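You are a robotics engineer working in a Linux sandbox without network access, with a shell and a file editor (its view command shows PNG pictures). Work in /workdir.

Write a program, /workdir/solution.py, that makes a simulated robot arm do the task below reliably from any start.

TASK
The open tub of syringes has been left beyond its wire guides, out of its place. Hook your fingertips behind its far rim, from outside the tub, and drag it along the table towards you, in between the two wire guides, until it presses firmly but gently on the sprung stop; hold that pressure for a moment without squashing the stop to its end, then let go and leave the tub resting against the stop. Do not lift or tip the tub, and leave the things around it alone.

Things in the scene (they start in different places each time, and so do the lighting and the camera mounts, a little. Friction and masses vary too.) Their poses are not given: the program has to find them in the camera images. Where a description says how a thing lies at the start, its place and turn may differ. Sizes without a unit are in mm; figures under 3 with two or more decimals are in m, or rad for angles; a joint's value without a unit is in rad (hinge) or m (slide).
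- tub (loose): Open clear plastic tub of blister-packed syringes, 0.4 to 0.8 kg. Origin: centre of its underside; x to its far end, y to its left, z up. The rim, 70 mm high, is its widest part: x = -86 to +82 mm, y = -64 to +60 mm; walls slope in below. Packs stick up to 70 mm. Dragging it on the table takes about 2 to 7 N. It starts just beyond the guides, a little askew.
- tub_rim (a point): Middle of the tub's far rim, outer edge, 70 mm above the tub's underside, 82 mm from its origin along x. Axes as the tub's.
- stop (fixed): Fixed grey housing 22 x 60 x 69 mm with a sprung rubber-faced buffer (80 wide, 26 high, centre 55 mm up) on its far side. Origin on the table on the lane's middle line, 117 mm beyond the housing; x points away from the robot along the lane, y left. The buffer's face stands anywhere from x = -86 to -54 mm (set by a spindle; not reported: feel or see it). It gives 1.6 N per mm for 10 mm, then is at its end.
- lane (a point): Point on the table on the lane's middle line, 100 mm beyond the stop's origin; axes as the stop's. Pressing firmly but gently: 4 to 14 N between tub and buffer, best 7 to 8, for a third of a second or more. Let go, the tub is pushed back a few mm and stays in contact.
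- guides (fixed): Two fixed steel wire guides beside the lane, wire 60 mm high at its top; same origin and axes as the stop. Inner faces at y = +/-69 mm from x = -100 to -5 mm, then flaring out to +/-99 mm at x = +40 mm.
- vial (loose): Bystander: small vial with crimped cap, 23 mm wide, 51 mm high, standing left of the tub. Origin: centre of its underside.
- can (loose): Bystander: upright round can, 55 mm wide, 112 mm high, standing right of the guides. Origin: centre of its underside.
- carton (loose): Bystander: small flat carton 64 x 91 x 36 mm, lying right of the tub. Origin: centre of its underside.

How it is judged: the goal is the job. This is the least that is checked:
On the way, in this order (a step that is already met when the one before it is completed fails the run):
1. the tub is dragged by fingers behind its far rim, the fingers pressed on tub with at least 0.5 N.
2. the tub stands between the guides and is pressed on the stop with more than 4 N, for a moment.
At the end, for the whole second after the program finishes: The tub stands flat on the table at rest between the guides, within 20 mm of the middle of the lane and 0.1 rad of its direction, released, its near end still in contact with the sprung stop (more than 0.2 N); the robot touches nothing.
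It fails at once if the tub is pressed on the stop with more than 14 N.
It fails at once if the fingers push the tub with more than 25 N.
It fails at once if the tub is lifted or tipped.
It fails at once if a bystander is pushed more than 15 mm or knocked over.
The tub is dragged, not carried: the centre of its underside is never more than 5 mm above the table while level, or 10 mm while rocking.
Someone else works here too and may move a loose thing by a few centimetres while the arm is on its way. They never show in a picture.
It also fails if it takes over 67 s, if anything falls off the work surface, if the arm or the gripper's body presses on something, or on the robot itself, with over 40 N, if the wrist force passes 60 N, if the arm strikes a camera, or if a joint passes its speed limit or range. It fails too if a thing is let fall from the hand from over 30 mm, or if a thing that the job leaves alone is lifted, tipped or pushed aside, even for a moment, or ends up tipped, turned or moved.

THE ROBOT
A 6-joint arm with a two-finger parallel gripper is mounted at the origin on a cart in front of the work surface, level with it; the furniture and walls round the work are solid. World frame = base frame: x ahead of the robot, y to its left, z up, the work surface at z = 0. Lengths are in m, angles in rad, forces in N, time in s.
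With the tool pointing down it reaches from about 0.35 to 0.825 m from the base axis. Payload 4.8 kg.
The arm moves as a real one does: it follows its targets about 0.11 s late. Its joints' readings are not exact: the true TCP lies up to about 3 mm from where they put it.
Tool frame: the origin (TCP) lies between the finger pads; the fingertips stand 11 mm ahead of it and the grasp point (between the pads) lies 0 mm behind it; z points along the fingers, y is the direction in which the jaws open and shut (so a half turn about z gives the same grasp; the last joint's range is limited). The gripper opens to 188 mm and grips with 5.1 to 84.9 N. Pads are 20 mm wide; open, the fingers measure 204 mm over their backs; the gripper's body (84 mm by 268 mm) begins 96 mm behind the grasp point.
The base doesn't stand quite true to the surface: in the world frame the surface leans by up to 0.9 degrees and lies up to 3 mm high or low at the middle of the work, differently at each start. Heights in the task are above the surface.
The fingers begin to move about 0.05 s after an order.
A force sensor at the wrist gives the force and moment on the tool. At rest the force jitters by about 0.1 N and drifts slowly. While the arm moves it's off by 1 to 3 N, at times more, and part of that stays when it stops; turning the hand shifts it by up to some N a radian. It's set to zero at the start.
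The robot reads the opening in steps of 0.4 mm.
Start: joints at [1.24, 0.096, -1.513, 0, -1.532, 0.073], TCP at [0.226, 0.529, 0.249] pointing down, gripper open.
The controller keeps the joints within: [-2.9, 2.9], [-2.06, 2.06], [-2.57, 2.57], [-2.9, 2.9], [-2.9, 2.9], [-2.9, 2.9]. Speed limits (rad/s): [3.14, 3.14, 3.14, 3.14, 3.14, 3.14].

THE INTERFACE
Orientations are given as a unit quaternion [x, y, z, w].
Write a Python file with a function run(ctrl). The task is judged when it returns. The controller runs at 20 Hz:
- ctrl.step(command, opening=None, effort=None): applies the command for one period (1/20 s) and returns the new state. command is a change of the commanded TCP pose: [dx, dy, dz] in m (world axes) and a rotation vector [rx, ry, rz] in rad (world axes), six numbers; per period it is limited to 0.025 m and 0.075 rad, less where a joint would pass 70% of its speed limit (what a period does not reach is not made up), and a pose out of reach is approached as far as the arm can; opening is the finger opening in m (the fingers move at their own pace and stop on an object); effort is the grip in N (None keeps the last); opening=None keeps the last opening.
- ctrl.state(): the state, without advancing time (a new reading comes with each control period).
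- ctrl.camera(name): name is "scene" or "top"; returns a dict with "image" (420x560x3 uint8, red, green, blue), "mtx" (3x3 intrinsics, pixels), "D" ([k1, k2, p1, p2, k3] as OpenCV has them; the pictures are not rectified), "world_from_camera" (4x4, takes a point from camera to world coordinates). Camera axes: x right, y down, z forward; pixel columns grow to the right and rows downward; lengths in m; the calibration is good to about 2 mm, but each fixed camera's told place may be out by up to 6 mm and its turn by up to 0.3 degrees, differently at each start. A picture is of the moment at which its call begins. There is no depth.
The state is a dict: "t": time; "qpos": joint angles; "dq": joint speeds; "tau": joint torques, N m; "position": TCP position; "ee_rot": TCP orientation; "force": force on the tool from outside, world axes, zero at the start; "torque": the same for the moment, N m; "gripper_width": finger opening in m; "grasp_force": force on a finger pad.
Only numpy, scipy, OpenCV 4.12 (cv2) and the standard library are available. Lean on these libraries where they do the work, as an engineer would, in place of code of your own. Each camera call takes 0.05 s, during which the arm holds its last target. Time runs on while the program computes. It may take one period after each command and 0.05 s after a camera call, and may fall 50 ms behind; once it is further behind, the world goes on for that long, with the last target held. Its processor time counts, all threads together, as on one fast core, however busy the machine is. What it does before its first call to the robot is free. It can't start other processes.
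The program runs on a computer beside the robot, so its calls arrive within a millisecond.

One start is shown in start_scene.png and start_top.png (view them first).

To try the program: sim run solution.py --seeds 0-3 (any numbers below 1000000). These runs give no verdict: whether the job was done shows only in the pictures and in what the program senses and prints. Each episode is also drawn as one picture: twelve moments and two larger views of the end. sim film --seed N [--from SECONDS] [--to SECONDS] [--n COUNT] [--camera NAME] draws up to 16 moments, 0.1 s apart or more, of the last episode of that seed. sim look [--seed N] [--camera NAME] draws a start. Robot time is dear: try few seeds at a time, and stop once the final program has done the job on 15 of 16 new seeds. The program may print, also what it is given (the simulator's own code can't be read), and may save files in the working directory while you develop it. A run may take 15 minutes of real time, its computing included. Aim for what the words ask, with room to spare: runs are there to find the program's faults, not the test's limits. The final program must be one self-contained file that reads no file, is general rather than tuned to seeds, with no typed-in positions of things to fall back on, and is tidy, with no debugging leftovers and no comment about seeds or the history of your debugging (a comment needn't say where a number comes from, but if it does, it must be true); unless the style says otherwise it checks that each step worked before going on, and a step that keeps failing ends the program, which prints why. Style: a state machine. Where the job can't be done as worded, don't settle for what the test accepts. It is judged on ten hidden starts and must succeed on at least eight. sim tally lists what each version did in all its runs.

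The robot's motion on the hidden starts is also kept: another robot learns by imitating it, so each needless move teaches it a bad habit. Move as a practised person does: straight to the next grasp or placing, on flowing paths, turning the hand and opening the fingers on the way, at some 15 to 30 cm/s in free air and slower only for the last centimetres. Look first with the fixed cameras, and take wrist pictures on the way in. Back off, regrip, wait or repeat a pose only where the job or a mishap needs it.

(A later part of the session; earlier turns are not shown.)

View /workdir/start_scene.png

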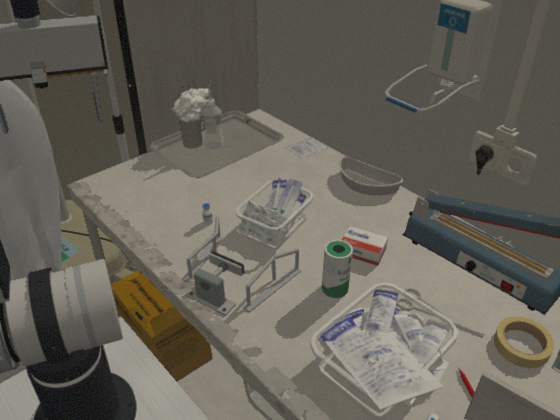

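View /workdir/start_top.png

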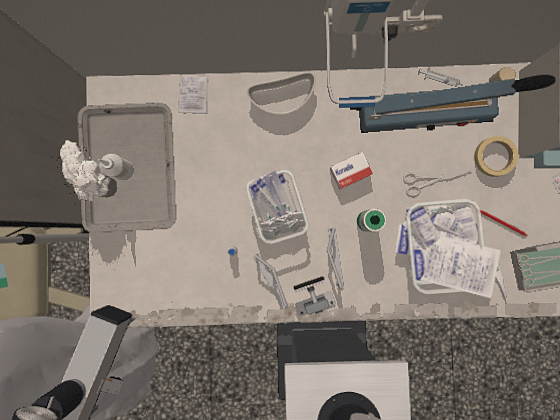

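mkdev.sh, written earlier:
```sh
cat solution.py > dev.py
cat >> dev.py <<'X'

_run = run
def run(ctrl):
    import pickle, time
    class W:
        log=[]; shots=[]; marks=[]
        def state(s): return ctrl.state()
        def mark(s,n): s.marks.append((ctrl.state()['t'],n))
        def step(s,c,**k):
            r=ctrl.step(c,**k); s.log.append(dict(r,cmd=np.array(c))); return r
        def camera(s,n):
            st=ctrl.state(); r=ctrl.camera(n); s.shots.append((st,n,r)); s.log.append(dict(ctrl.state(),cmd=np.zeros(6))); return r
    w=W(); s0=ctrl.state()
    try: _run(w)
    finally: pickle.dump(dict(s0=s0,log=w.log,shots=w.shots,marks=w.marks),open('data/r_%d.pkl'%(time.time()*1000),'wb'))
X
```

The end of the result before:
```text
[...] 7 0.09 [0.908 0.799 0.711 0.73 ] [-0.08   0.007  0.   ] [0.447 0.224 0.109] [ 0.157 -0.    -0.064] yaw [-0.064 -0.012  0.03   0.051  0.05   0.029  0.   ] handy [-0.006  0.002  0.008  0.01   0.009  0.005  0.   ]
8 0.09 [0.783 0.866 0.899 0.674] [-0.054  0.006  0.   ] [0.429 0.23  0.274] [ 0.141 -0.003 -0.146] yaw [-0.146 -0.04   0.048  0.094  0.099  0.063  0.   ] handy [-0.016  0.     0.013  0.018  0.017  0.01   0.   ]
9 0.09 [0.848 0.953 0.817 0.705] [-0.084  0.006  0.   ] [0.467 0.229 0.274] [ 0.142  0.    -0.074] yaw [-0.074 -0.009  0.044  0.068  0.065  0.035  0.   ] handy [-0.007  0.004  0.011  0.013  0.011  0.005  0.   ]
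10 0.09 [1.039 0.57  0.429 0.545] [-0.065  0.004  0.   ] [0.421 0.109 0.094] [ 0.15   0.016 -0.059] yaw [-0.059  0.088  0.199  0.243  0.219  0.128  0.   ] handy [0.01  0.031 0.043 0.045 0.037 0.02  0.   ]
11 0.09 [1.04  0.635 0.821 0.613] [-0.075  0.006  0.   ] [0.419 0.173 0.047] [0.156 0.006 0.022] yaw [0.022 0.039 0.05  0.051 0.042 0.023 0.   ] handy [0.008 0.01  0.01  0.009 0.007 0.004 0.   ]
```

```bash
cd /workdir; sh mkdev.sh; sim run dev.py --seeds 5; sim run dev.py --seeds 1; ls pics data
cat > pl.py <<'E'
import pickle,sys,glob,cv2,numpy as np
from scipy.spatial.transform import Rotation as R
def ld(f):
    d=pickle.load(open(f,'rb'));L=d['log'];g=lambda k:np.array([l[k] for l in L])
    a=R.from_quat(g('ee_rot')).apply([1,0,0]);yaw=np.arctan2(a[:,1],a[:,0])
    return d,g('t'),g('position'),g('force'),d['s0']['position']+np.cumsum(g('cmd')[:,:3],0),yaw,g
def panel(t,ys,lo,hi,step,marks,W=1800,H=300):
    im=np.full((H,W,3),255,np.uint8);X=lambda t_:(t_/t[-1]*(W-1));Y=lambda v:(hi-v)/(hi-lo)*H
    for v in np.arange(lo,hi,step):
        cv2.line(im,(0,int(Y(v))),(W,int(Y(v))),(220,)*3);cv2.putText(im,'%g'%round(v,3),(0,int(Y(v))),0,.4,(0,0,0))
    for s in range(int(t[-1])+1):cv2.line(im,(int(X(s)),0),(int(X(s)),H),(220,)*3)
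    for m,n in marks:cv2.line(im,(int(X(m)),0),(int(X(m)),H),(0,150,200));cv2.putText(im,n,(int(X(m)),12),0,.45,(0,0,0))
    for y,c in zip(ys,[(0,0,255),(0,160,0),(255,0,0),(0,0,0)]):cv2.polylines(im,[np.c_[X(t),Y(y)].astype(np.int32)],False,c,1,cv2.LINE_AA)
    return im
if __name__=='__main__':
    o=[];a,b=int(sys.argv[1]),int(sys.argv[2]) or None
    for f in sorted(glob.glob('data/r_*'))[a:b]:
        d,t,p,F,c,yaw,g=ld(f);fx=F[:,0]*np.cos(yaw)+F[:,1]*np.sin(yaw);fy=-F[:,0]*np.sin(yaw)+F[:,1]*np.cos(yaw)
        o.append(panel(t,[fx,fy,F[:,2],g('gripper_width')*50],-6,16,2,d['marks']))
        if len(sys.argv)>3:
            v=np.r_[0,np.linalg.norm(np.diff(p,axis=0),axis=1)/np.diff(t)]
            o.append(panel(t,[v,p[:,2],yaw/3],-.05,.35,.05,d['marks'],H=200))
    cv2.imwrite('a.png',np.vstack(o))
E
python3 pl.py -2 0 v
```

View /workdir/a.png

```text
seed 5: ran (12.25 s, 0.1 s of it while the program computed)
  peaks (forces smoothed over 0.04 s; joint_speed as a share of its limit): {'wrist_N': 8.29, 'joint_speed': 0.18}
  printed:
    {'tub': array([0.5903, 0.3082, 0.0426]), 'lane': array([0.4529, 0.2734, 0.1333]), 'face': np.float64(-0.0593337376978525), 'scene_bias': array([0.0008, 0.0021, 0.0054]), 'q': array([0.6815, 0.89  , 0.8711, 0.7321]), 'seen': array([-0.0623,  0.0083,  0.    ])} 0.2
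    t 0.80 tub in lane [ 0.1407  0.0162 -0.0908] q 0.88 hand in tub [-0.2899  0.2047  0.9711] z 0.242
    t 1.45 tub in lane [ 0.1405  0.0162 -0.0886] q 0.89 hand in tub [-0.1308  0.1216  0.5883] z 0.208
    t 2.10 tub in lane [ 0.1401  0.016  -0.0845] q 0.88 hand in tub [0.0276 0.0406 0.2069] z 0.167
    t 2.75 tub in lane [ 0.141   0.0161 -0.0916] q 0.92 hand in tub [ 0.1195 -0.0039 -0.0011] z 0.098
    [[ 0.1368  0.0166 -0.0908]
     [ 0.1206  0.0259  0.1064]
     [ 0.1032  0.0299  0.2572]
     [ 0.0863  0.0277  0.3186]
     [ 0.0707  0.0208  0.2894]
     [ 0.056   0.0108  0.1705]
     [ 0.0407  0.0006  0.0002]]
    t 4.25 tub in lane [0.1293 0.0189 0.0532] q 0.92 hand in tub [ 0.0925 -0.0017 -0.0066] z 0.061
    t 4.80 tub in lane [0.1057 0.0276 0.2687] q 0.99 hand in tub [ 0.0927 -0.0017 -0.0108] z 0.062
    t 5.35 tub in lane [0.0702 0.0236 0.3007] q 0.99 hand in tub [ 0.0925 -0.002  -0.0139] z 0.061
    t 5.90 tub in lane [0.0501 0.0061 0.0944] q 0.96 hand in tub [ 0.0929 -0.0014 -0.0053] z 0.061
    t 9.00 tub in lane [ 0.0209 -0.0018 -0.0047] q 0.96 hand in tub [ 0.0929 -0.002  -0.0076] z 0.062
    t 10.05 tub in lane [ 0.0246 -0.001   0.0059] q 0.97 hand in tub [ 0.0953  0.001  -0.0022] z 0.061
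    t 10.90 tub in lane [ 0.0252 -0.0009  0.0003] q 0.99 hand in tub [ 0.1121 -0.0006  0.0006] z 0.137
seed 5 drawn, picture: /workdir/pics/film_13_5.png
1 run
seed 1: ran (12.29 s, 0.09 s of it while the program computed)
  peaks (forces smoothed over 0.04 s; joint_speed as a share of its limit): {'wrist_N': 8.42, 'joint_speed': 0.23}
  printed:
    {'tub': array([0.5969, 0.2365, 0.3546]), 'lane': array([0.4472, 0.2036, 0.321 ]), 'face': np.float64(-0.04768197893264496), 'scene_bias': array([ 0.0057, -0.003 , -0.0055]), 'q': array([1.0936, 0.6934, 0.8134, 0.6316]), 'seen': array([-0.0507,  0.004 ,  0.    ])} 0.1917
    t 0.79 tub in lane [ 0.1525 -0.0162  0.0305] q 0.70 hand in tub [-0.1988  0.3488  0.7061] z 0.239
    t 1.44 tub in lane [ 0.1525 -0.016   0.0383] q 0.70 hand in tub [-0.0814  0.2146  0.4319] z 0.209
    t 2.09 tub in lane [ 0.1526 -0.0159  0.0332] q 0.71 hand in tub [0.0383 0.0812 0.1698] z 0.172
    t 2.74 tub in lane [ 0.1525 -0.0159  0.0291] q 0.74 hand in tub [ 0.1186 -0.0048 -0.0007] z 0.106
    [[ 0.1485 -0.0162  0.0336]
     [ 0.1322 -0.0225 -0.1117]
     [ 0.1152 -0.0248 -0.2206]
     [ 0.0987 -0.0225 -0.2611]
     [ 0.083  -0.0168 -0.2325]
     [ 0.0679 -0.0086 -0.1354]
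     [ 0.0523 -0.0005 -0.0002]]
    t 4.29 tub in lane [ 0.1412 -0.0177 -0.0979] q 0.65 hand in tub [ 0.0924 -0.0017 -0.0002] z 0.064
    t 4.84 tub in lane [ 0.1083 -0.0223 -0.2442] q 0.61 hand in tub [ 0.0946 -0.0029 -0.0123] z 0.065
    t 5.39 tub in lane [ 0.078  -0.0145 -0.1465] q 0.62 hand in tub [ 0.0922 -0.0029 -0.0254] z 0.065
    t 5.94 tub in lane [ 0.0595 -0.0021  0.0077] q 0.62 hand in tub [ 0.0917 -0.0022 -0.0182] z 0.064
    t 9.04 tub in lane [0.0296 0.0015 0.0232] q 0.62 hand in tub [ 0.0935 -0.0024 -0.0119] z 0.064
    t 10.09 tub in lane [0.0369 0.0022 0.0246] q 0.63 hand in tub [ 0.0937 -0.0057 -0.0255] z 0.064
    t 10.94 tub in lane [0.0372 0.0023 0.0206] q 0.63 hand in tub [ 0.111  -0.0065 -0.0238] z 0.140
seed 1 drawn, picture: /workdir/pics/film_14_1.png
1 run
data:
r_1799221021220.pkl
r_1799221047046.pkl
s0.pkl
s1.pkl
s10.pkl
s11.pkl
s2.pkl
s3.pkl
s4.pkl
s5.pkl
s6.pkl
s7.pkl
s8.pkl
s9.pkl

pics:
film_13_5.png
film_14_1.png
look_1.png
look_2.png
```

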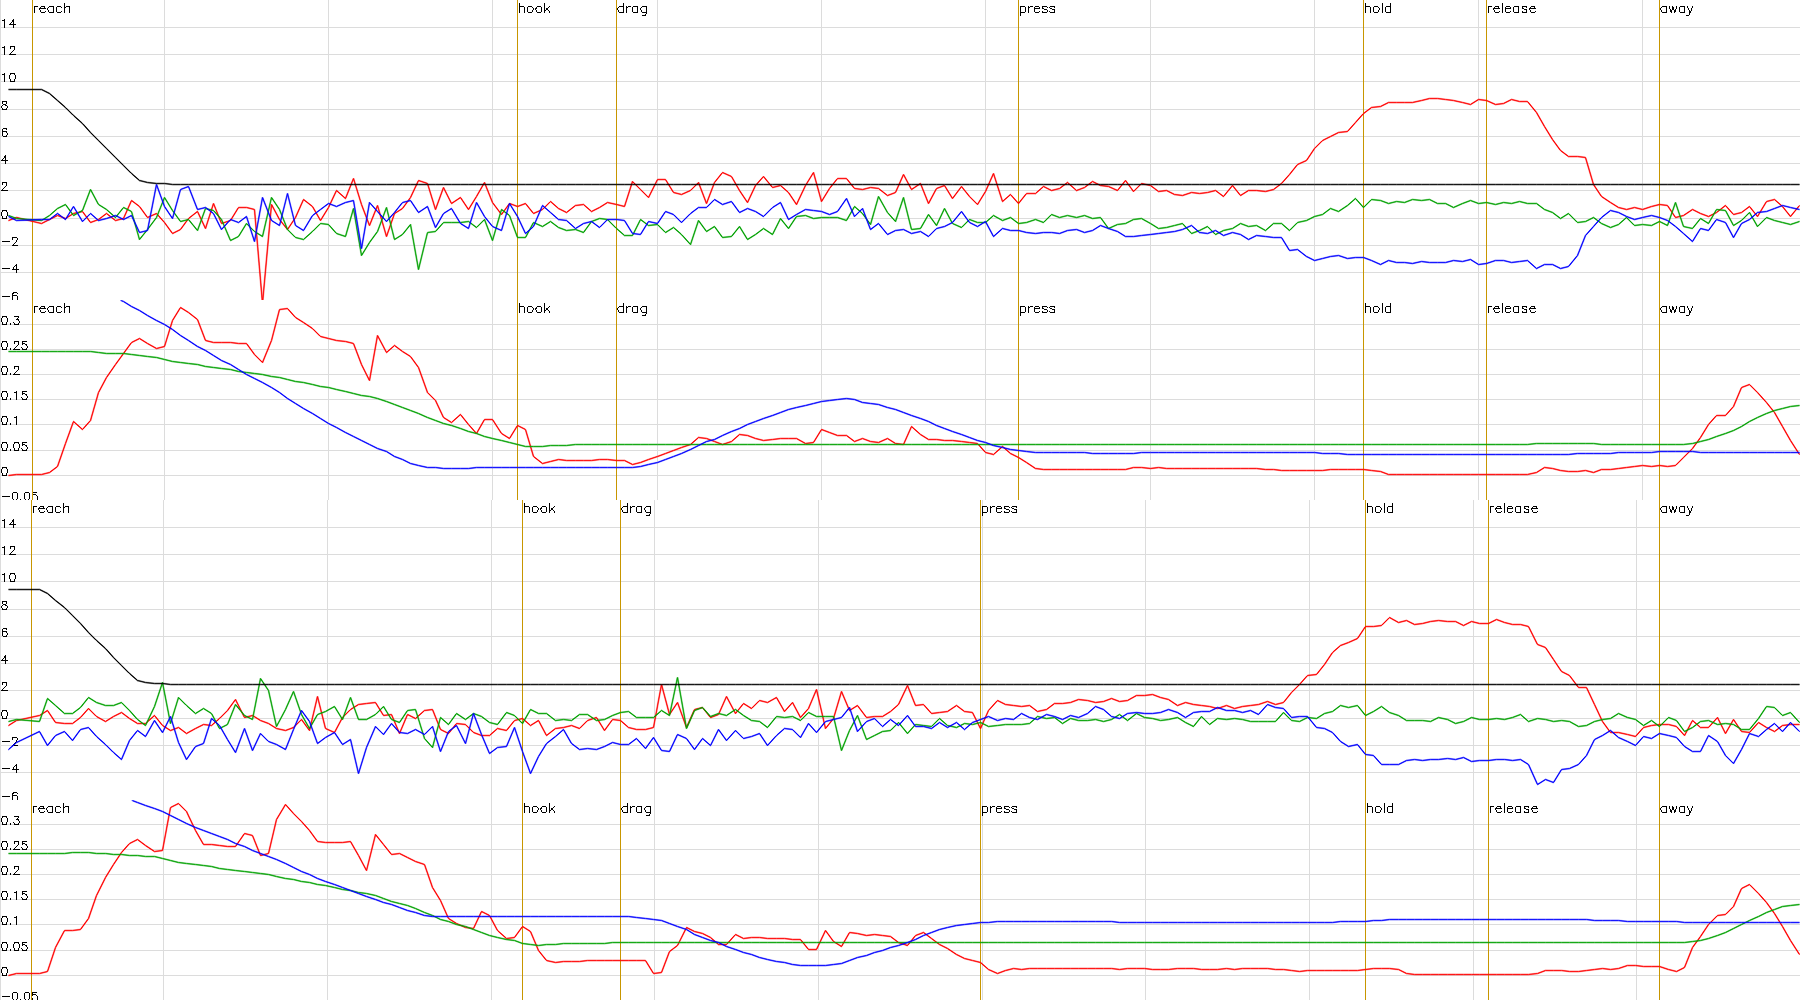

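View /workdir/pics/film_13_5.png

```bash
cd /workdir; cat > t4.py <<'E'
from pl import *
np.set_printoptions(precision=2,suppress=True,linewidth=200)
for f in sorted(glob.glob('data/r_*'))[-2:]:
    d,t,p,F,c,yaw,g=ld(f);m={n:x for x,n in d['marks']};k=np.searchsorted(t,m['hold']);u=np.array([np.cos(yaw[k]),np.sin(yaw[k]),0])
    e=R.from_quat(g('ee_rot')).as_matrix()[:,:2,2]
    for i in range(k-22,k+42): print('%.2f cmd %.2f pos %.2f z %.2f yaw %.4f'%(t[i],(c[i]-c[k])@u*1e3,(p[i]-c[k])@u*1e3,p[i,2]*1e3,yaw[i]),'F %.2f %.2f'%(F[i]@u,F[i,2]),g('torque')[i],e[i]*1e3)
    print()
E
python3 t4.py; sim film --seed 5 --from 3 --to 9 --n 4 --camera scene
```

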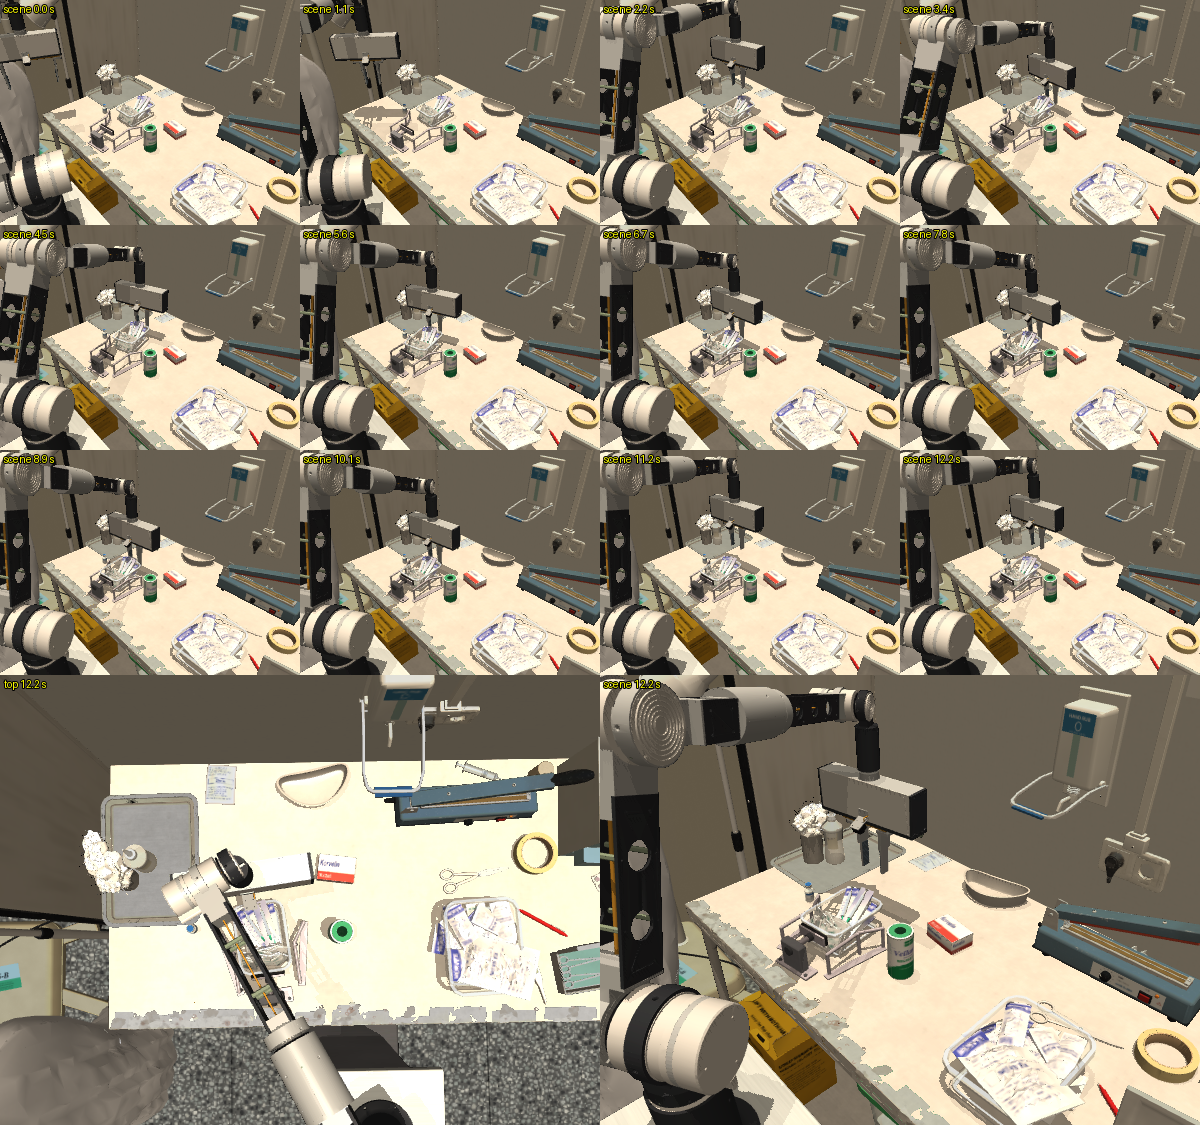

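```text
7.20 cmd 13.20 pos 15.41 z 61.15 yaw 0.1368 F 1.69 -0.83 [-0.02 -0.33  0.01] [ 1.92 -4.42]
7.25 cmd 12.60 pos 14.78 z 61.15 yaw 0.1372 F 1.90 -0.54 [-0.03 -0.32  0.01] [ 1.93 -4.42]
7.30 cmd 12.00 pos 14.15 z 61.15 yaw 0.1374 F 1.83 -1.07 [-0.03 -0.32  0.01] [ 1.94 -4.42]
7.35 cmd 11.40 pos 13.54 z 61.15 yaw 0.1375 F 1.93 -1.09 [-0.02 -0.32  0.01] [ 1.94 -4.42]
7.40 cmd 10.80 pos 12.93 z 61.15 yaw 0.1374 F 2.03 -0.88 [-0.02 -0.33  0.  ] [ 1.96 -4.42]
7.45 cmd 10.20 pos 12.32 z 61.16 yaw 0.1371 F 1.62 -1.25 [-0.02 -0.32  0.  ] [ 1.97 -4.4 ]
7.50 cmd 9.60 pos 11.71 z 61.16 yaw 0.1368 F 2.43 -1.04 [ 0.   -0.34 -0.01] [ 1.96 -4.39]
7.55 cmd 9.00 pos 11.11 z 61.15 yaw 0.1364 F 1.68 -1.23 [ 0.   -0.33 -0.01] [ 1.95 -4.4 ]
7.60 cmd 8.40 pos 10.51 z 61.15 yaw 0.1360 F 2.02 -1.57 [-0.   -0.33 -0.01] [ 1.95 -4.41]
7.65 cmd 7.80 pos 9.90 z 61.15 yaw 0.1356 F 2.02 -1.24 [-0.01 -0.34 -0.01] [ 1.94 -4.39]
7.70 cmd 7.20 pos 9.31 z 61.15 yaw 0.1353 F 1.96 -1.34 [-0.01 -0.33 -0.01] [ 1.94 -4.4 ]
7.75 cmd 6.60 pos 8.73 z 61.15 yaw 0.1351 F 2.11 -1.43 [-0.01 -0.35 -0.  ] [ 2.   -4.38]
7.80 cmd 6.00 pos 8.31 z 61.16 yaw 0.1353 F 2.52 -1.43 [ 0.01 -0.49  0.  ] [ 2.41 -4.24]
7.85 cmd 5.40 pos 7.90 z 61.17 yaw 0.1352 F 3.25 -2.39 [-0.01 -0.63  0.02] [ 2.82 -4.07]
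7.90 cmd 4.80 pos 7.50 z 61.18 yaw 0.1348 F 3.96 -2.31 [ 0.03 -0.74  0.01] [ 3.15 -3.92]
7.95 cmd 4.20 pos 7.12 z 61.19 yaw 0.1340 F 4.26 -2.82 [ 0.11 -0.84 -0.01] [ 3.43 -3.73]
8.00 cmd 3.60 pos 6.79 z 61.24 yaw 0.1325 F 5.09 -3.08 [ 0.17 -0.97 -0.02] [ 3.73 -3.53]
8.05 cmd 3.00 pos 6.45 z 61.31 yaw 0.1308 F 5.67 -2.98 [ 0.23 -1.07 -0.02] [ 4.02 -3.39]
8.10 cmd 2.40 pos 6.09 z 61.40 yaw 0.1288 F 5.95 -2.83 [ 0.28 -1.17 -0.02] [ 4.26 -3.29]
8.15 cmd 1.80 pos 5.75 z 61.47 yaw 0.1265 F 6.26 -2.76 [ 0.32 -1.26 -0.02] [ 4.49 -3.17]
8.20 cmd 1.20 pos 5.52 z 61.54 yaw 0.1239 F 6.39 -2.97 [ 0.35 -1.34 -0.01] [ 4.91 -2.96]
8.25 cmd 0.60 pos 5.32 z 61.61 yaw 0.1217 F 7.00 -2.87 [ 0.4  -1.41 -0.06] [ 5.32 -2.66]
8.30 cmd 0.00 pos 5.15 z 61.70 yaw 0.1202 F 7.67 -2.85 [ 0.41 -1.52 -0.13] [ 5.86 -2.47]
8.35 cmd 0.00 pos 4.80 z 61.82 yaw 0.1206 F 8.09 -3.09 [ 0.46 -1.59 -0.09] [ 6.5  -2.27]
8.40 cmd 0.00 pos 4.50 z 61.91 yaw 0.1211 F 8.18 -3.40 [ 0.45 -1.65 -0.08] [ 6.78 -2.14]
8.45 cmd 0.00 pos 4.45 z 61.93 yaw 0.1210 F 8.50 -3.11 [ 0.44 -1.7  -0.08] [ 7.04 -2.06]
8.50 cmd 0.00 pos 4.40 z 61.95 yaw 0.1211 F 8.51 -3.23 [ 0.44 -1.7  -0.08] [ 7.1  -2.01]
8.55 cmd 0.00 pos 4.40 z 61.95 yaw 0.1211 F 8.50 -3.24 [ 0.43 -1.71 -0.08] [ 7.17 -1.97]
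8.60 cmd 0.00 pos 4.39 z 61.96 yaw 0.1211 F 8.49 -3.32 [ 0.44 -1.71 -0.08] [ 7.18 -1.97]
8.65 cmd 0.00 pos 4.38 z 61.94 yaw 0.1210 F 8.60 -3.14 [ 0.44 -1.71 -0.08] [ 7.18 -1.98]
8.70 cmd 0.00 pos 4.39 z 61.94 yaw 0.1210 F 8.74 -3.23 [ 0.44 -1.71 -0.08] [ 7.18 -1.98]
8.75 cmd 0.00 pos 4.39 z 61.95 yaw 0.1211 F 8.79 -3.23 [ 0.44 -1.71 -0.08] [ 7.2  -1.98]
8.80 cmd 0.00 pos 4.39 z 61.95 yaw 0.1211 F 8.71 -3.26 [ 0.44 -1.72 -0.08] [ 7.2  -1.97]
8.85 cmd 0.00 pos 4.39 z 61.94 yaw 0.1210 F 8.61 -3.10 [ 0.44 -1.71 -0.08] [ 7.19 -1.97]
8.90 cmd 0.00 pos 4.40 z 61.96 yaw 0.1210 F 8.52 -3.16 [ 0.44 -1.72 -0.08] [ 7.21 -1.96]
8.95 cmd 0.00 pos 4.39 z 61.95 yaw 0.1210 F 8.32 -3.02 [ 0.44 -1.72 -0.08] [ 7.2  -1.97]
9.00 cmd 0.00 pos 4.40 z 61.95 yaw 0.1210 F 8.73 -3.39 [ 0.44 -1.71 -0.08] [ 7.21 -1.97]
9.05 cmd 0.00 pos 4.39 z 61.95 yaw 0.1211 F 8.63 -3.35 [ 0.44 -1.71 -0.08] [ 7.19 -1.97]
9.10 cmd 0.60 pos 4.39 z 61.95 yaw 0.1210 F 8.34 -3.14 [ 0.44 -1.71 -0.08] [ 7.18 -1.97]
9.15 cmd 1.20 pos 4.39 z 61.94 yaw 0.1211 F 8.41 -3.11 [ 0.44 -1.71 -0.08] [ 7.18 -1.98]
9.20 cmd 1.80 pos 4.39 z 61.95 yaw 0.1210 F 8.70 -3.28 [ 0.44 -1.71 -0.08] [ 7.2  -1.97]
9.25 cmd 2.40 pos 4.39 z 61.94 yaw 0.1210 F 8.57 -3.15 [ 0.44 -1.71 -0.08] [ 7.18 -1.97]
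9.30 cmd 3.00 pos 4.39 z 61.95 yaw 0.1210 F 8.55 -3.10 [ 0.44 -1.71 -0.07] [ 7.19 -1.96]
9.35 cmd 3.60 pos 4.49 z 62.11 yaw 0.1211 F 7.73 -3.67 [ 0.39 -1.5  -0.05] [ 7.22 -1.82]
9.40 cmd 4.20 pos 5.02 z 62.64 yaw 0.1219 F 6.69 -3.41 [ 0.31 -1.32 -0.02] [ 7.99 -1.4 ]
9.45 cmd 4.80 pos 5.59 z 62.85 yaw 0.1230 F 5.77 -3.37 [ 0.28 -1.19 -0.01] [ 8.41 -1.07]
9.50 cmd 5.40 pos 5.90 z 62.67 yaw 0.1242 F 4.94 -3.68 [ 0.28 -1.   -0.  ] [ 8.15 -1.05]
9.55 cmd 6.00 pos 6.15 z 62.53 yaw 0.1252 F 4.56 -3.52 [ 0.25 -0.92 -0.02] [ 7.18 -1.62]
9.60 cmd 6.60 pos 6.43 z 62.31 yaw 0.1261 F 4.55 -2.75 [ 0.21 -0.86 -0.01] [ 5.84 -2.42]
9.65 cmd 7.20 pos 6.83 z 62.11 yaw 0.1275 F 4.44 -1.28 [ 0.16 -0.68 -0.02] [ 4.62 -3.16]
9.70 cmd 7.80 pos 6.98 z 62.08 yaw 0.1284 F 2.50 -0.60 [ 0.12 -0.39 -0.03] [ 2.92 -4.02]
9.75 cmd 8.40 pos 7.39 z 62.00 yaw 0.1297 F 1.59 0.08 [ 0.08 -0.22 -0.03] [ 2.   -4.54]
9.80 cmd 9.00 pos 7.79 z 61.85 yaw 0.1310 F 1.17 0.55 [-0.01 -0.11 -0.02] [ 1.26 -5.01]
9.85 cmd 9.60 pos 8.21 z 61.55 yaw 0.1321 F 0.81 0.43 [-0.01 -0.05 -0.02] [ 0.75 -5.25]
9.90 cmd 10.20 pos 8.74 z 61.31 yaw 0.1333 F 0.64 0.16 [-0.03 -0.05 -0.02] [ 0.63 -5.32]
9.95 cmd 10.80 pos 9.34 z 61.20 yaw 0.1345 F 0.78 -0.08 [-0.03 -0.07 -0.02] [ 0.82 -5.21]
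10.00 cmd 11.40 pos 9.91 z 61.15 yaw 0.1358 F 0.68 0.06 [-0.03 -0.07 -0.02] [ 1.05 -5.07]
10.05 cmd 12.00 pos 10.40 z 61.13 yaw 0.1371 F 0.85 0.23 [-0.03 -0.07 -0.02] [ 1.24 -4.97]
10.10 cmd 12.00 pos 10.83 z 61.11 yaw 0.1385 F 0.98 0.08 [-0.03 -0.08 -0.02] [ 1.42 -4.87]
10.15 cmd 13.20 pos 11.03 z 61.10 yaw 0.1399 F 0.95 -0.19 [-0.05 -0.07 -0.02] [ 1.48 -4.82]
10.20 cmd 15.22 pos 11.30 z 61.17 yaw 0.1411 F 0.02 -0.61 [ 0.12  0.04 -0.02] [ 1.1  -4.55]
10.25 cmd 17.28 pos 12.74 z 61.71 yaw 0.1403 F 0.24 -1.09 [-0.   -0.01 -0.02] [ 0.98 -4.98]
10.30 cmd 19.13 pos 14.69 z 63.23 yaw 0.1387 F 0.65 -1.73 [-0.06 -0.07 -0.02] [ 0.69 -5.29]
10.35 cmd 20.77 pos 16.75 z 66.25 yaw 0.1377 F 0.33 -0.74 [-0.03 -0.05 -0.01] [ 0.65 -5.3 ]

7.24 cmd 13.20 pos 17.84 z 64.25 yaw 0.3159 F 1.17 0.03 [ 0.08 -0.37 -0.01] [ 7.85 -1.1 ]
7.29 cmd 12.60 pos 17.23 z 64.23 yaw 0.3156 F 1.01 0.44 [ 0.08 -0.38 -0.01] [ 7.81 -1.13]
7.34 cmd 12.00 pos 16.63 z 64.23 yaw 0.3155 F 0.96 0.50 [ 0.08 -0.37 -0.  ] [ 7.82 -1.11]
7.39 cmd 11.40 pos 16.03 z 64.24 yaw 0.3153 F 0.82 0.52 [ 0.08 -0.38 -0.01] [ 7.82 -1.12]
7.44 cmd 10.80 pos 15.44 z 64.25 yaw 0.3151 F 0.74 0.76 [ 0.08 -0.36 -0.01] [ 7.84 -1.1 ]
7.49 cmd 10.20 pos 14.84 z 64.24 yaw 0.3149 F 0.95 0.59 [ 0.08 -0.37 -0.  ] [ 7.84 -1.11]
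7.54 cmd 9.60 pos 14.24 z 64.25 yaw 0.3148 F 0.68 0.57 [ 0.08 -0.37 -0.  ] [ 7.85 -1.1 ]
7.59 cmd 9.00 pos 13.64 z 64.25 yaw 0.3146 F 0.89 0.40 [ 0.08 -0.37 -0.01] [ 7.85 -1.1 ]
7.64 cmd 8.40 pos 13.02 z 64.23 yaw 0.3144 F 0.95 0.54 [ 0.09 -0.37 -0.01] [ 7.8  -1.11]
7.69 cmd 7.80 pos 12.41 z 64.21 yaw 0.3150 F 1.01 0.27 [ 0.1  -0.35 -0.01] [ 7.76 -1.1 ]
7.74 cmd 7.20 pos 11.78 z 64.18 yaw 0.3155 F 1.20 1.03 [ 0.12 -0.36 -0.02] [ 7.68 -1.12]
7.79 cmd 6.60 pos 11.20 z 64.20 yaw 0.3159 F 1.01 0.80 [ 0.12 -0.35 -0.02] [ 7.73 -1.08]
7.84 cmd 6.00 pos 10.61 z 64.21 yaw 0.3163 F 1.17 0.68 [ 0.12 -0.35 -0.02] [ 7.74 -1.07]
7.89 cmd 5.40 pos 10.14 z 64.22 yaw 0.3166 F 1.89 0.08 [ 0.18 -0.48 -0.02] [ 8.07 -0.93]
7.94 cmd 4.80 pos 9.76 z 64.25 yaw 0.3169 F 2.50 0.11 [ 0.23 -0.57 -0.02] [ 8.55 -0.66]
7.99 cmd 4.20 pos 9.32 z 64.28 yaw 0.3171 F 3.12 0.11 [ 0.3  -0.68 -0.01] [ 8.91 -0.45]
8.04 cmd 3.60 pos 8.88 z 64.30 yaw 0.3173 F 3.23 -0.65 [ 0.36 -0.8  -0.01] [ 9.26 -0.27]
8.09 cmd 3.00 pos 8.41 z 64.33 yaw 0.3175 F 3.94 -0.73 [ 0.42 -0.92 -0.  ] [ 9.55 -0.1 ]
8.14 cmd 2.40 pos 7.93 z 64.34 yaw 0.3177 F 4.81 -1.04 [ 0.49 -1.04  0.01] [9.8  0.03]
8.19 cmd 1.80 pos 7.44 z 64.37 yaw 0.3180 F 5.31 -1.74 [ 0.54 -1.16  0.01] [10.06  0.14]
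8.24 cmd 1.20 pos 7.01 z 64.38 yaw 0.3190 F 5.56 -2.06 [ 0.59 -1.27  0.02] [10.47  0.36]
8.29 cmd 0.60 pos 6.60 z 64.40 yaw 0.3203 F 5.81 -1.92 [ 0.64 -1.36  0.02] [10.93  0.61]
8.34 cmd 0.00 pos 6.17 z 64.42 yaw 0.3221 F 6.71 -2.63 [ 0.69 -1.46  0.01] [11.38  0.84]
8.39 cmd 0.00 pos 5.74 z 64.45 yaw 0.3245 F 6.74 -2.76 [ 0.73 -1.53  0.02] [11.77  1.08]
8.44 cmd 0.00 pos 5.42 z 64.45 yaw 0.3278 F 6.76 -3.39 [ 0.73 -1.57  0.02] [11.97  1.17]
8.49 cmd 0.00 pos 5.24 z 64.46 yaw 0.3308 F 7.37 -3.38 [ 0.68 -1.62  0.06] [12.13  1.15]
8.54 cmd 0.00 pos 5.14 z 64.46 yaw 0.3322 F 7.00 -3.39 [ 0.58 -1.66  0.13] [12.22  1.05]
8.59 cmd 0.00 pos 5.11 z 64.45 yaw 0.3325 F 7.18 -3.13 [ 0.57 -1.67  0.15] [12.26  1.04]
8.64 cmd 0.00 pos 5.10 z 64.46 yaw 0.3324 F 6.90 -3.01 [ 0.58 -1.66  0.13] [12.25  1.04]
8.69 cmd 0.00 pos 5.09 z 64.46 yaw 0.3324 F 6.94 -3.09 [ 0.6  -1.66  0.14] [12.24  1.05]
8.74 cmd 0.00 pos 5.10 z 64.46 yaw 0.3324 F 7.06 -3.04 [ 0.57 -1.67  0.14] [12.26  1.03]
8.79 cmd 0.00 pos 5.09 z 64.46 yaw 0.3324 F 7.14 -3.06 [ 0.58 -1.66  0.14] [12.25  1.03]
8.84 cmd 0.00 pos 5.09 z 64.45 yaw 0.3324 F 7.07 -2.96 [ 0.59 -1.66  0.14] [12.23  1.04]
8.89 cmd 0.00 pos 5.10 z 64.46 yaw 0.3324 F 7.09 -3.05 [ 0.58 -1.67  0.14] [12.26  1.04]
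8.94 cmd 0.00 pos 5.10 z 64.46 yaw 0.3324 F 6.81 -2.90 [ 0.58 -1.67  0.14] [12.26  1.05]
8.99 cmd 0.00 pos 5.10 z 64.46 yaw 0.3324 F 7.12 -3.15 [ 0.59 -1.66  0.14] [12.25  1.05]
9.04 cmd 0.00 pos 5.09 z 64.45 yaw 0.3324 F 6.93 -3.12 [ 0.58 -1.66  0.14] [12.23  1.03]
9.09 cmd 0.00 pos 5.09 z 64.45 yaw 0.3324 F 6.95 -3.09 [ 0.58 -1.67  0.14] [12.23  1.03]
9.14 cmd 0.60 pos 5.09 z 64.45 yaw 0.3324 F 7.23 -3.03 [ 0.59 -1.66  0.14] [12.25  1.04]
9.19 cmd 1.20 pos 5.09 z 64.46 yaw 0.3324 F 7.02 -3.04 [ 0.58 -1.66  0.14] [12.25  1.04]
9.24 cmd 1.80 pos 5.09 z 64.45 yaw 0.3324 F 6.90 -3.13 [ 0.58 -1.67  0.14] [12.24  1.03]
9.29 cmd 2.40 pos 5.09 z 64.45 yaw 0.3324 F 6.90 -3.04 [ 0.59 -1.67  0.14] [12.24  1.04]
9.34 cmd 3.00 pos 5.10 z 64.46 yaw 0.3324 F 6.70 -3.40 [ 0.58 -1.66  0.14] [12.24  1.05]
9.39 cmd 3.60 pos 5.14 z 64.55 yaw 0.3325 F 5.38 -4.85 [ 0.51 -1.36  0.13] [12.05  1.12]
9.44 cmd 4.20 pos 5.57 z 64.62 yaw 0.3327 F 5.19 -4.51 [ 0.48 -1.31  0.13] [12.28  1.26]
9.49 cmd 4.80 pos 6.00 z 64.59 yaw 0.3327 F 4.34 -4.75 [ 0.38 -1.1   0.12] [12.21  1.23]
9.54 cmd 5.40 pos 6.42 z 64.48 yaw 0.3328 F 3.43 -3.80 [ 0.28 -0.88  0.11] [12.02  1.16]
9.59 cmd 6.00 pos 6.80 z 64.48 yaw 0.3328 F 3.14 -3.67 [ 0.25 -0.83  0.12] [11.25  0.76]
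9.64 cmd 6.60 pos 7.12 z 64.43 yaw 0.3316 F 2.26 -3.41 [ 0.17 -0.68  0.1 ] [9.88 0.04]
9.69 cmd 7.20 pos 7.59 z 64.39 yaw 0.3301 F 2.23 -2.71 [ 0.1  -0.55  0.08] [ 8.68 -0.59]
9.74 cmd 7.80 pos 8.11 z 64.34 yaw 0.3287 F 1.04 -1.58 [ 0.08 -0.36  0.06] [ 7.58 -1.04]
9.79 cmd 8.40 pos 8.69 z 64.28 yaw 0.3271 F -0.25 -1.24 [ 0.07 -0.16  0.02] [ 6.69 -1.41]
9.84 cmd 9.00 pos 9.23 z 64.23 yaw 0.3259 F -1.05 -0.89 [-0.03  0.01 -0.  ] [ 5.9  -1.84]
9.89 cmd 9.60 pos 9.78 z 64.11 yaw 0.3249 F -1.05 -1.44 [ 0.    0.04 -0.  ] [ 5.18 -2.1 ]
9.94 cmd 10.20 pos 10.43 z 64.06 yaw 0.3234 F -1.23 -1.72 [-0.05  0.02 -0.  ] [ 4.74 -2.46]
9.99 cmd 10.80 pos 11.09 z 64.06 yaw 0.3221 F -1.35 -1.98 [-0.05  0.02 -0.  ] [ 4.42 -2.63]
10.04 cmd 11.40 pos 11.77 z 64.05 yaw 0.3211 F -0.68 -1.37 [-0.05  0.01  0.  ] [ 4.23 -2.73]
10.09 cmd 12.00 pos 12.51 z 64.06 yaw 0.3202 F -0.51 -1.47 [-0.04  0.01 -0.  ] [ 4.25 -2.72]
10.14 cmd 12.00 pos 13.26 z 64.07 yaw 0.3195 F -0.48 -1.12 [-0.04 -0.01 -0.  ] [ 4.48 -2.62]
10.19 cmd 13.20 pos 13.79 z 64.08 yaw 0.3189 F -0.44 -1.29 [-0.05  0.01 -0.  ] [ 4.59 -2.55]
10.24 cmd 15.22 pos 14.04 z 64.21 yaw 0.3185 F -0.65 -1.40 [-0.04  0.01 -0.  ] [ 3.41 -3.12]
10.29 cmd 17.28 pos 14.54 z 64.69 yaw 0.3179 F -1.24 -2.11 [-0.09  0.11 -0.  ] [ 1.6  -3.99]
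10.34 cmd 19.14 pos 16.86 z 66.18 yaw 0.3174 F -0.19 -2.45 [-0.03 -0.   -0.  ] [ 3.06 -3.27]
10.39 cmd 20.78 pos 19.06 z 69.33 yaw 0.3168 F -0.68 -2.42 [-0.04  0.01 -0.  ] [ 3.9  -2.88]

picture: /workdir/pics/part_0_5.png
```

```bash
cd /workdir; cat > t5.py <<'E'
from pl import *
np.set_printoptions(precision=2,suppress=True,linewidth=200)
for f in sorted(glob.glob('data/r_*'))[-2:]:
    d,t,p,F,c,yaw,g=ld(f);m={n:x for x,n in d['marks']};M=g('torque')
    fx=F[:,0]*np.cos(yaw)+F[:,1]*np.sin(yaw);my=-M[:,0]*np.sin(yaw)+M[:,1]*np.cos(yaw)
    k=(t>m['press'])&(t<m['away']);print(np.linalg.lstsq(np.c_[-my[k],np.ones(k.sum())],fx[k],rcond=None)[0])
    k=(t>m['hook']-.8)&(t<m['press']+.5);print(np.c_[t,p[:,2]*1e3,fx,-my/.22,F[:,2]][k][:40].T, -my[k][40:]/.22)
E
python3 t5.py
```

```text
[4.55 0.57]
[[  2.35   2.4    2.45   2.5    2.55   2.6    2.65   2.7    2.75   2.8    2.85   2.9    2.95   3.     3.05   3.1    3.15   3.2    3.25   3.3    3.35   3.4    3.45   3.5    3.55   3.6    3.65   3.7
    3.75   3.8    3.85   3.9    3.95   4.     4.05   4.1    4.15   4.2    4.25   4.3 ]
 [146.32 141.04 135.66 129.69 123.01 115.67 108.47 103.24  98.14  92.09  87.12  83.05  77.6   72.41  68.55  65.1   60.62  56.94  56.2   57.13  58.24  59.07  59.68  60.13  60.45  60.7   60.85  60.95
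   61.02  61.1   61.25  61.24  61.26  61.26  61.27  61.28  61.3   61.33  61.36  61.39]
 [ -1.31   0.34   0.74   1.5    2.76   2.55   0.63   2.22   1.11   1.52   0.61   1.56   2.63   1.17   0.27   1.04   0.87   1.05   0.37   0.65   1.24   0.72   0.42   0.9    1.02   0.5    0.78   1.17
    0.97   0.86   2.7    2.14   1.48   2.82   2.87   1.87   1.75   2.04   2.65   1.04]
 [ -0.19   0.44   0.4    0.49   0.94   0.63   0.15   0.63   0.34   0.3    0.11   0.32   0.69   0.15  -0.06   0.37   0.4    0.15   0.04   0.24   0.34   0.31   0.28   0.35   0.27   0.3    0.28   0.26
    0.22   0.18   1.61   1.52   1.36   1.49   1.49   1.56   1.57   1.67   1.41   1.35]
 [ -0.23   0.45   1.18   1.33   0.44   0.87  -0.69   0.31   0.69  -0.36  -0.73   1.15   0.16  -0.65  -0.93   1.1    0.12  -1.14  -0.64   0.93   0.41  -0.13  -0.16  -0.74  -0.37  -0.23  -0.68  -0.07
   -0.12  -0.18  -1.11  -1.22  -0.24  -0.4    0.47   0.24  -0.31   0.32   0.76   0.75]] [1.33 1.73 1.78 1.48 1.48 1.46 1.69 1.67 1.59 1.74 1.33 1.6  2.57 1.28 1.54 1.62 1.54 1.52 1.45 1.57 1.35 1.21 1.2  2.37 1.06 1.23 1.4  1.41 1.35 1.26 1.3  1.37 1.2  1.14 1.97 1.09 1.27 1.21 1.26
 1.56 1.49 1.45 1.52 1.59 1.5  1.52 1.53]
[ 4.33 -0.57]
[[  2.44   2.49   2.54   2.59   2.64   2.69   2.74   2.79   2.84   2.89   2.94   2.99   3.04   3.09   3.14   3.19   3.24   3.29   3.34   3.39   3.44   3.49   3.54   3.59   3.64   3.69   3.74   3.79
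    3.84   3.89   3.94   3.99   4.04   4.09   4.14   4.19   4.24   4.29   4.34   4.39]
 [143.2  138.02 132.23 125.74 118.61 111.42 106.16 101.35  96.6   91.99  85.66  79.77  75.43  71.93  68.32  63.83  60.26  59.55  60.37  61.39  62.21  62.8   63.24  63.57  63.8   63.97  64.08  64.16
   64.21  64.23  64.24  64.3   64.4   64.45  64.45  64.41  64.45  64.42  64.46  64.41]
 [ -1.11   0.28  -0.05   0.57   0.65  -0.86  -1.13  -0.41  -0.5   -1.01  -1.3   -1.3   -0.78  -0.92  -0.19  -0.04  -0.57  -0.16  -1.28  -0.73  -0.67  -0.53  -0.73  -0.2    0.03  -0.88  -0.09  -0.17
   -0.65  -0.85  -0.84  -0.71   2.47   0.29   1.17  -0.65   0.65   0.8    0.06   0.28]
 [  0.03   0.01   0.17   0.15   0.22  -0.11  -0.13   0.04  -0.1   -0.11  -0.04  -0.11  -0.1   -0.16   0.03   0.04  -0.15  -0.13  -0.21  -0.05  -0.07  -0.15  -0.14  -0.13  -0.13  -0.17  -0.13  -0.19
   -0.15  -0.14  -0.1    0.07   2.79   0.75   1.08   0.66   1.48   1.18   1.05   1.09]
 [ -1.06  -1.15  -0.86  -1.19  -0.62  -2.41  -1.    -0.53  -1.82   0.36  -1.19  -2.57  -2.12  -2.11  -0.67  -2.43  -4.06  -2.84  -1.88  -1.32  -0.82  -1.84  -2.29  -2.19  -2.29  -2.07  -1.76  -1.92
   -1.91  -1.47  -2.2   -1.44  -2.37  -2.45  -1.18  -1.5   -2.26  -1.51  -1.97  -0.79]] [2.06 1.01 1.3  1.47 1.38 1.45 1.43 1.52 1.51 1.01 1.29 2.7  0.85 1.26 1.91 1.35 1.45 1.5  1.45 1.44 1.22 1.3  1.83 1.28 1.11 1.34 1.28 1.31 1.31 1.42 1.39 1.15 1.36 1.82 1.72 1.67 1.72 1.73 1.7
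 1.71 1.61]
```

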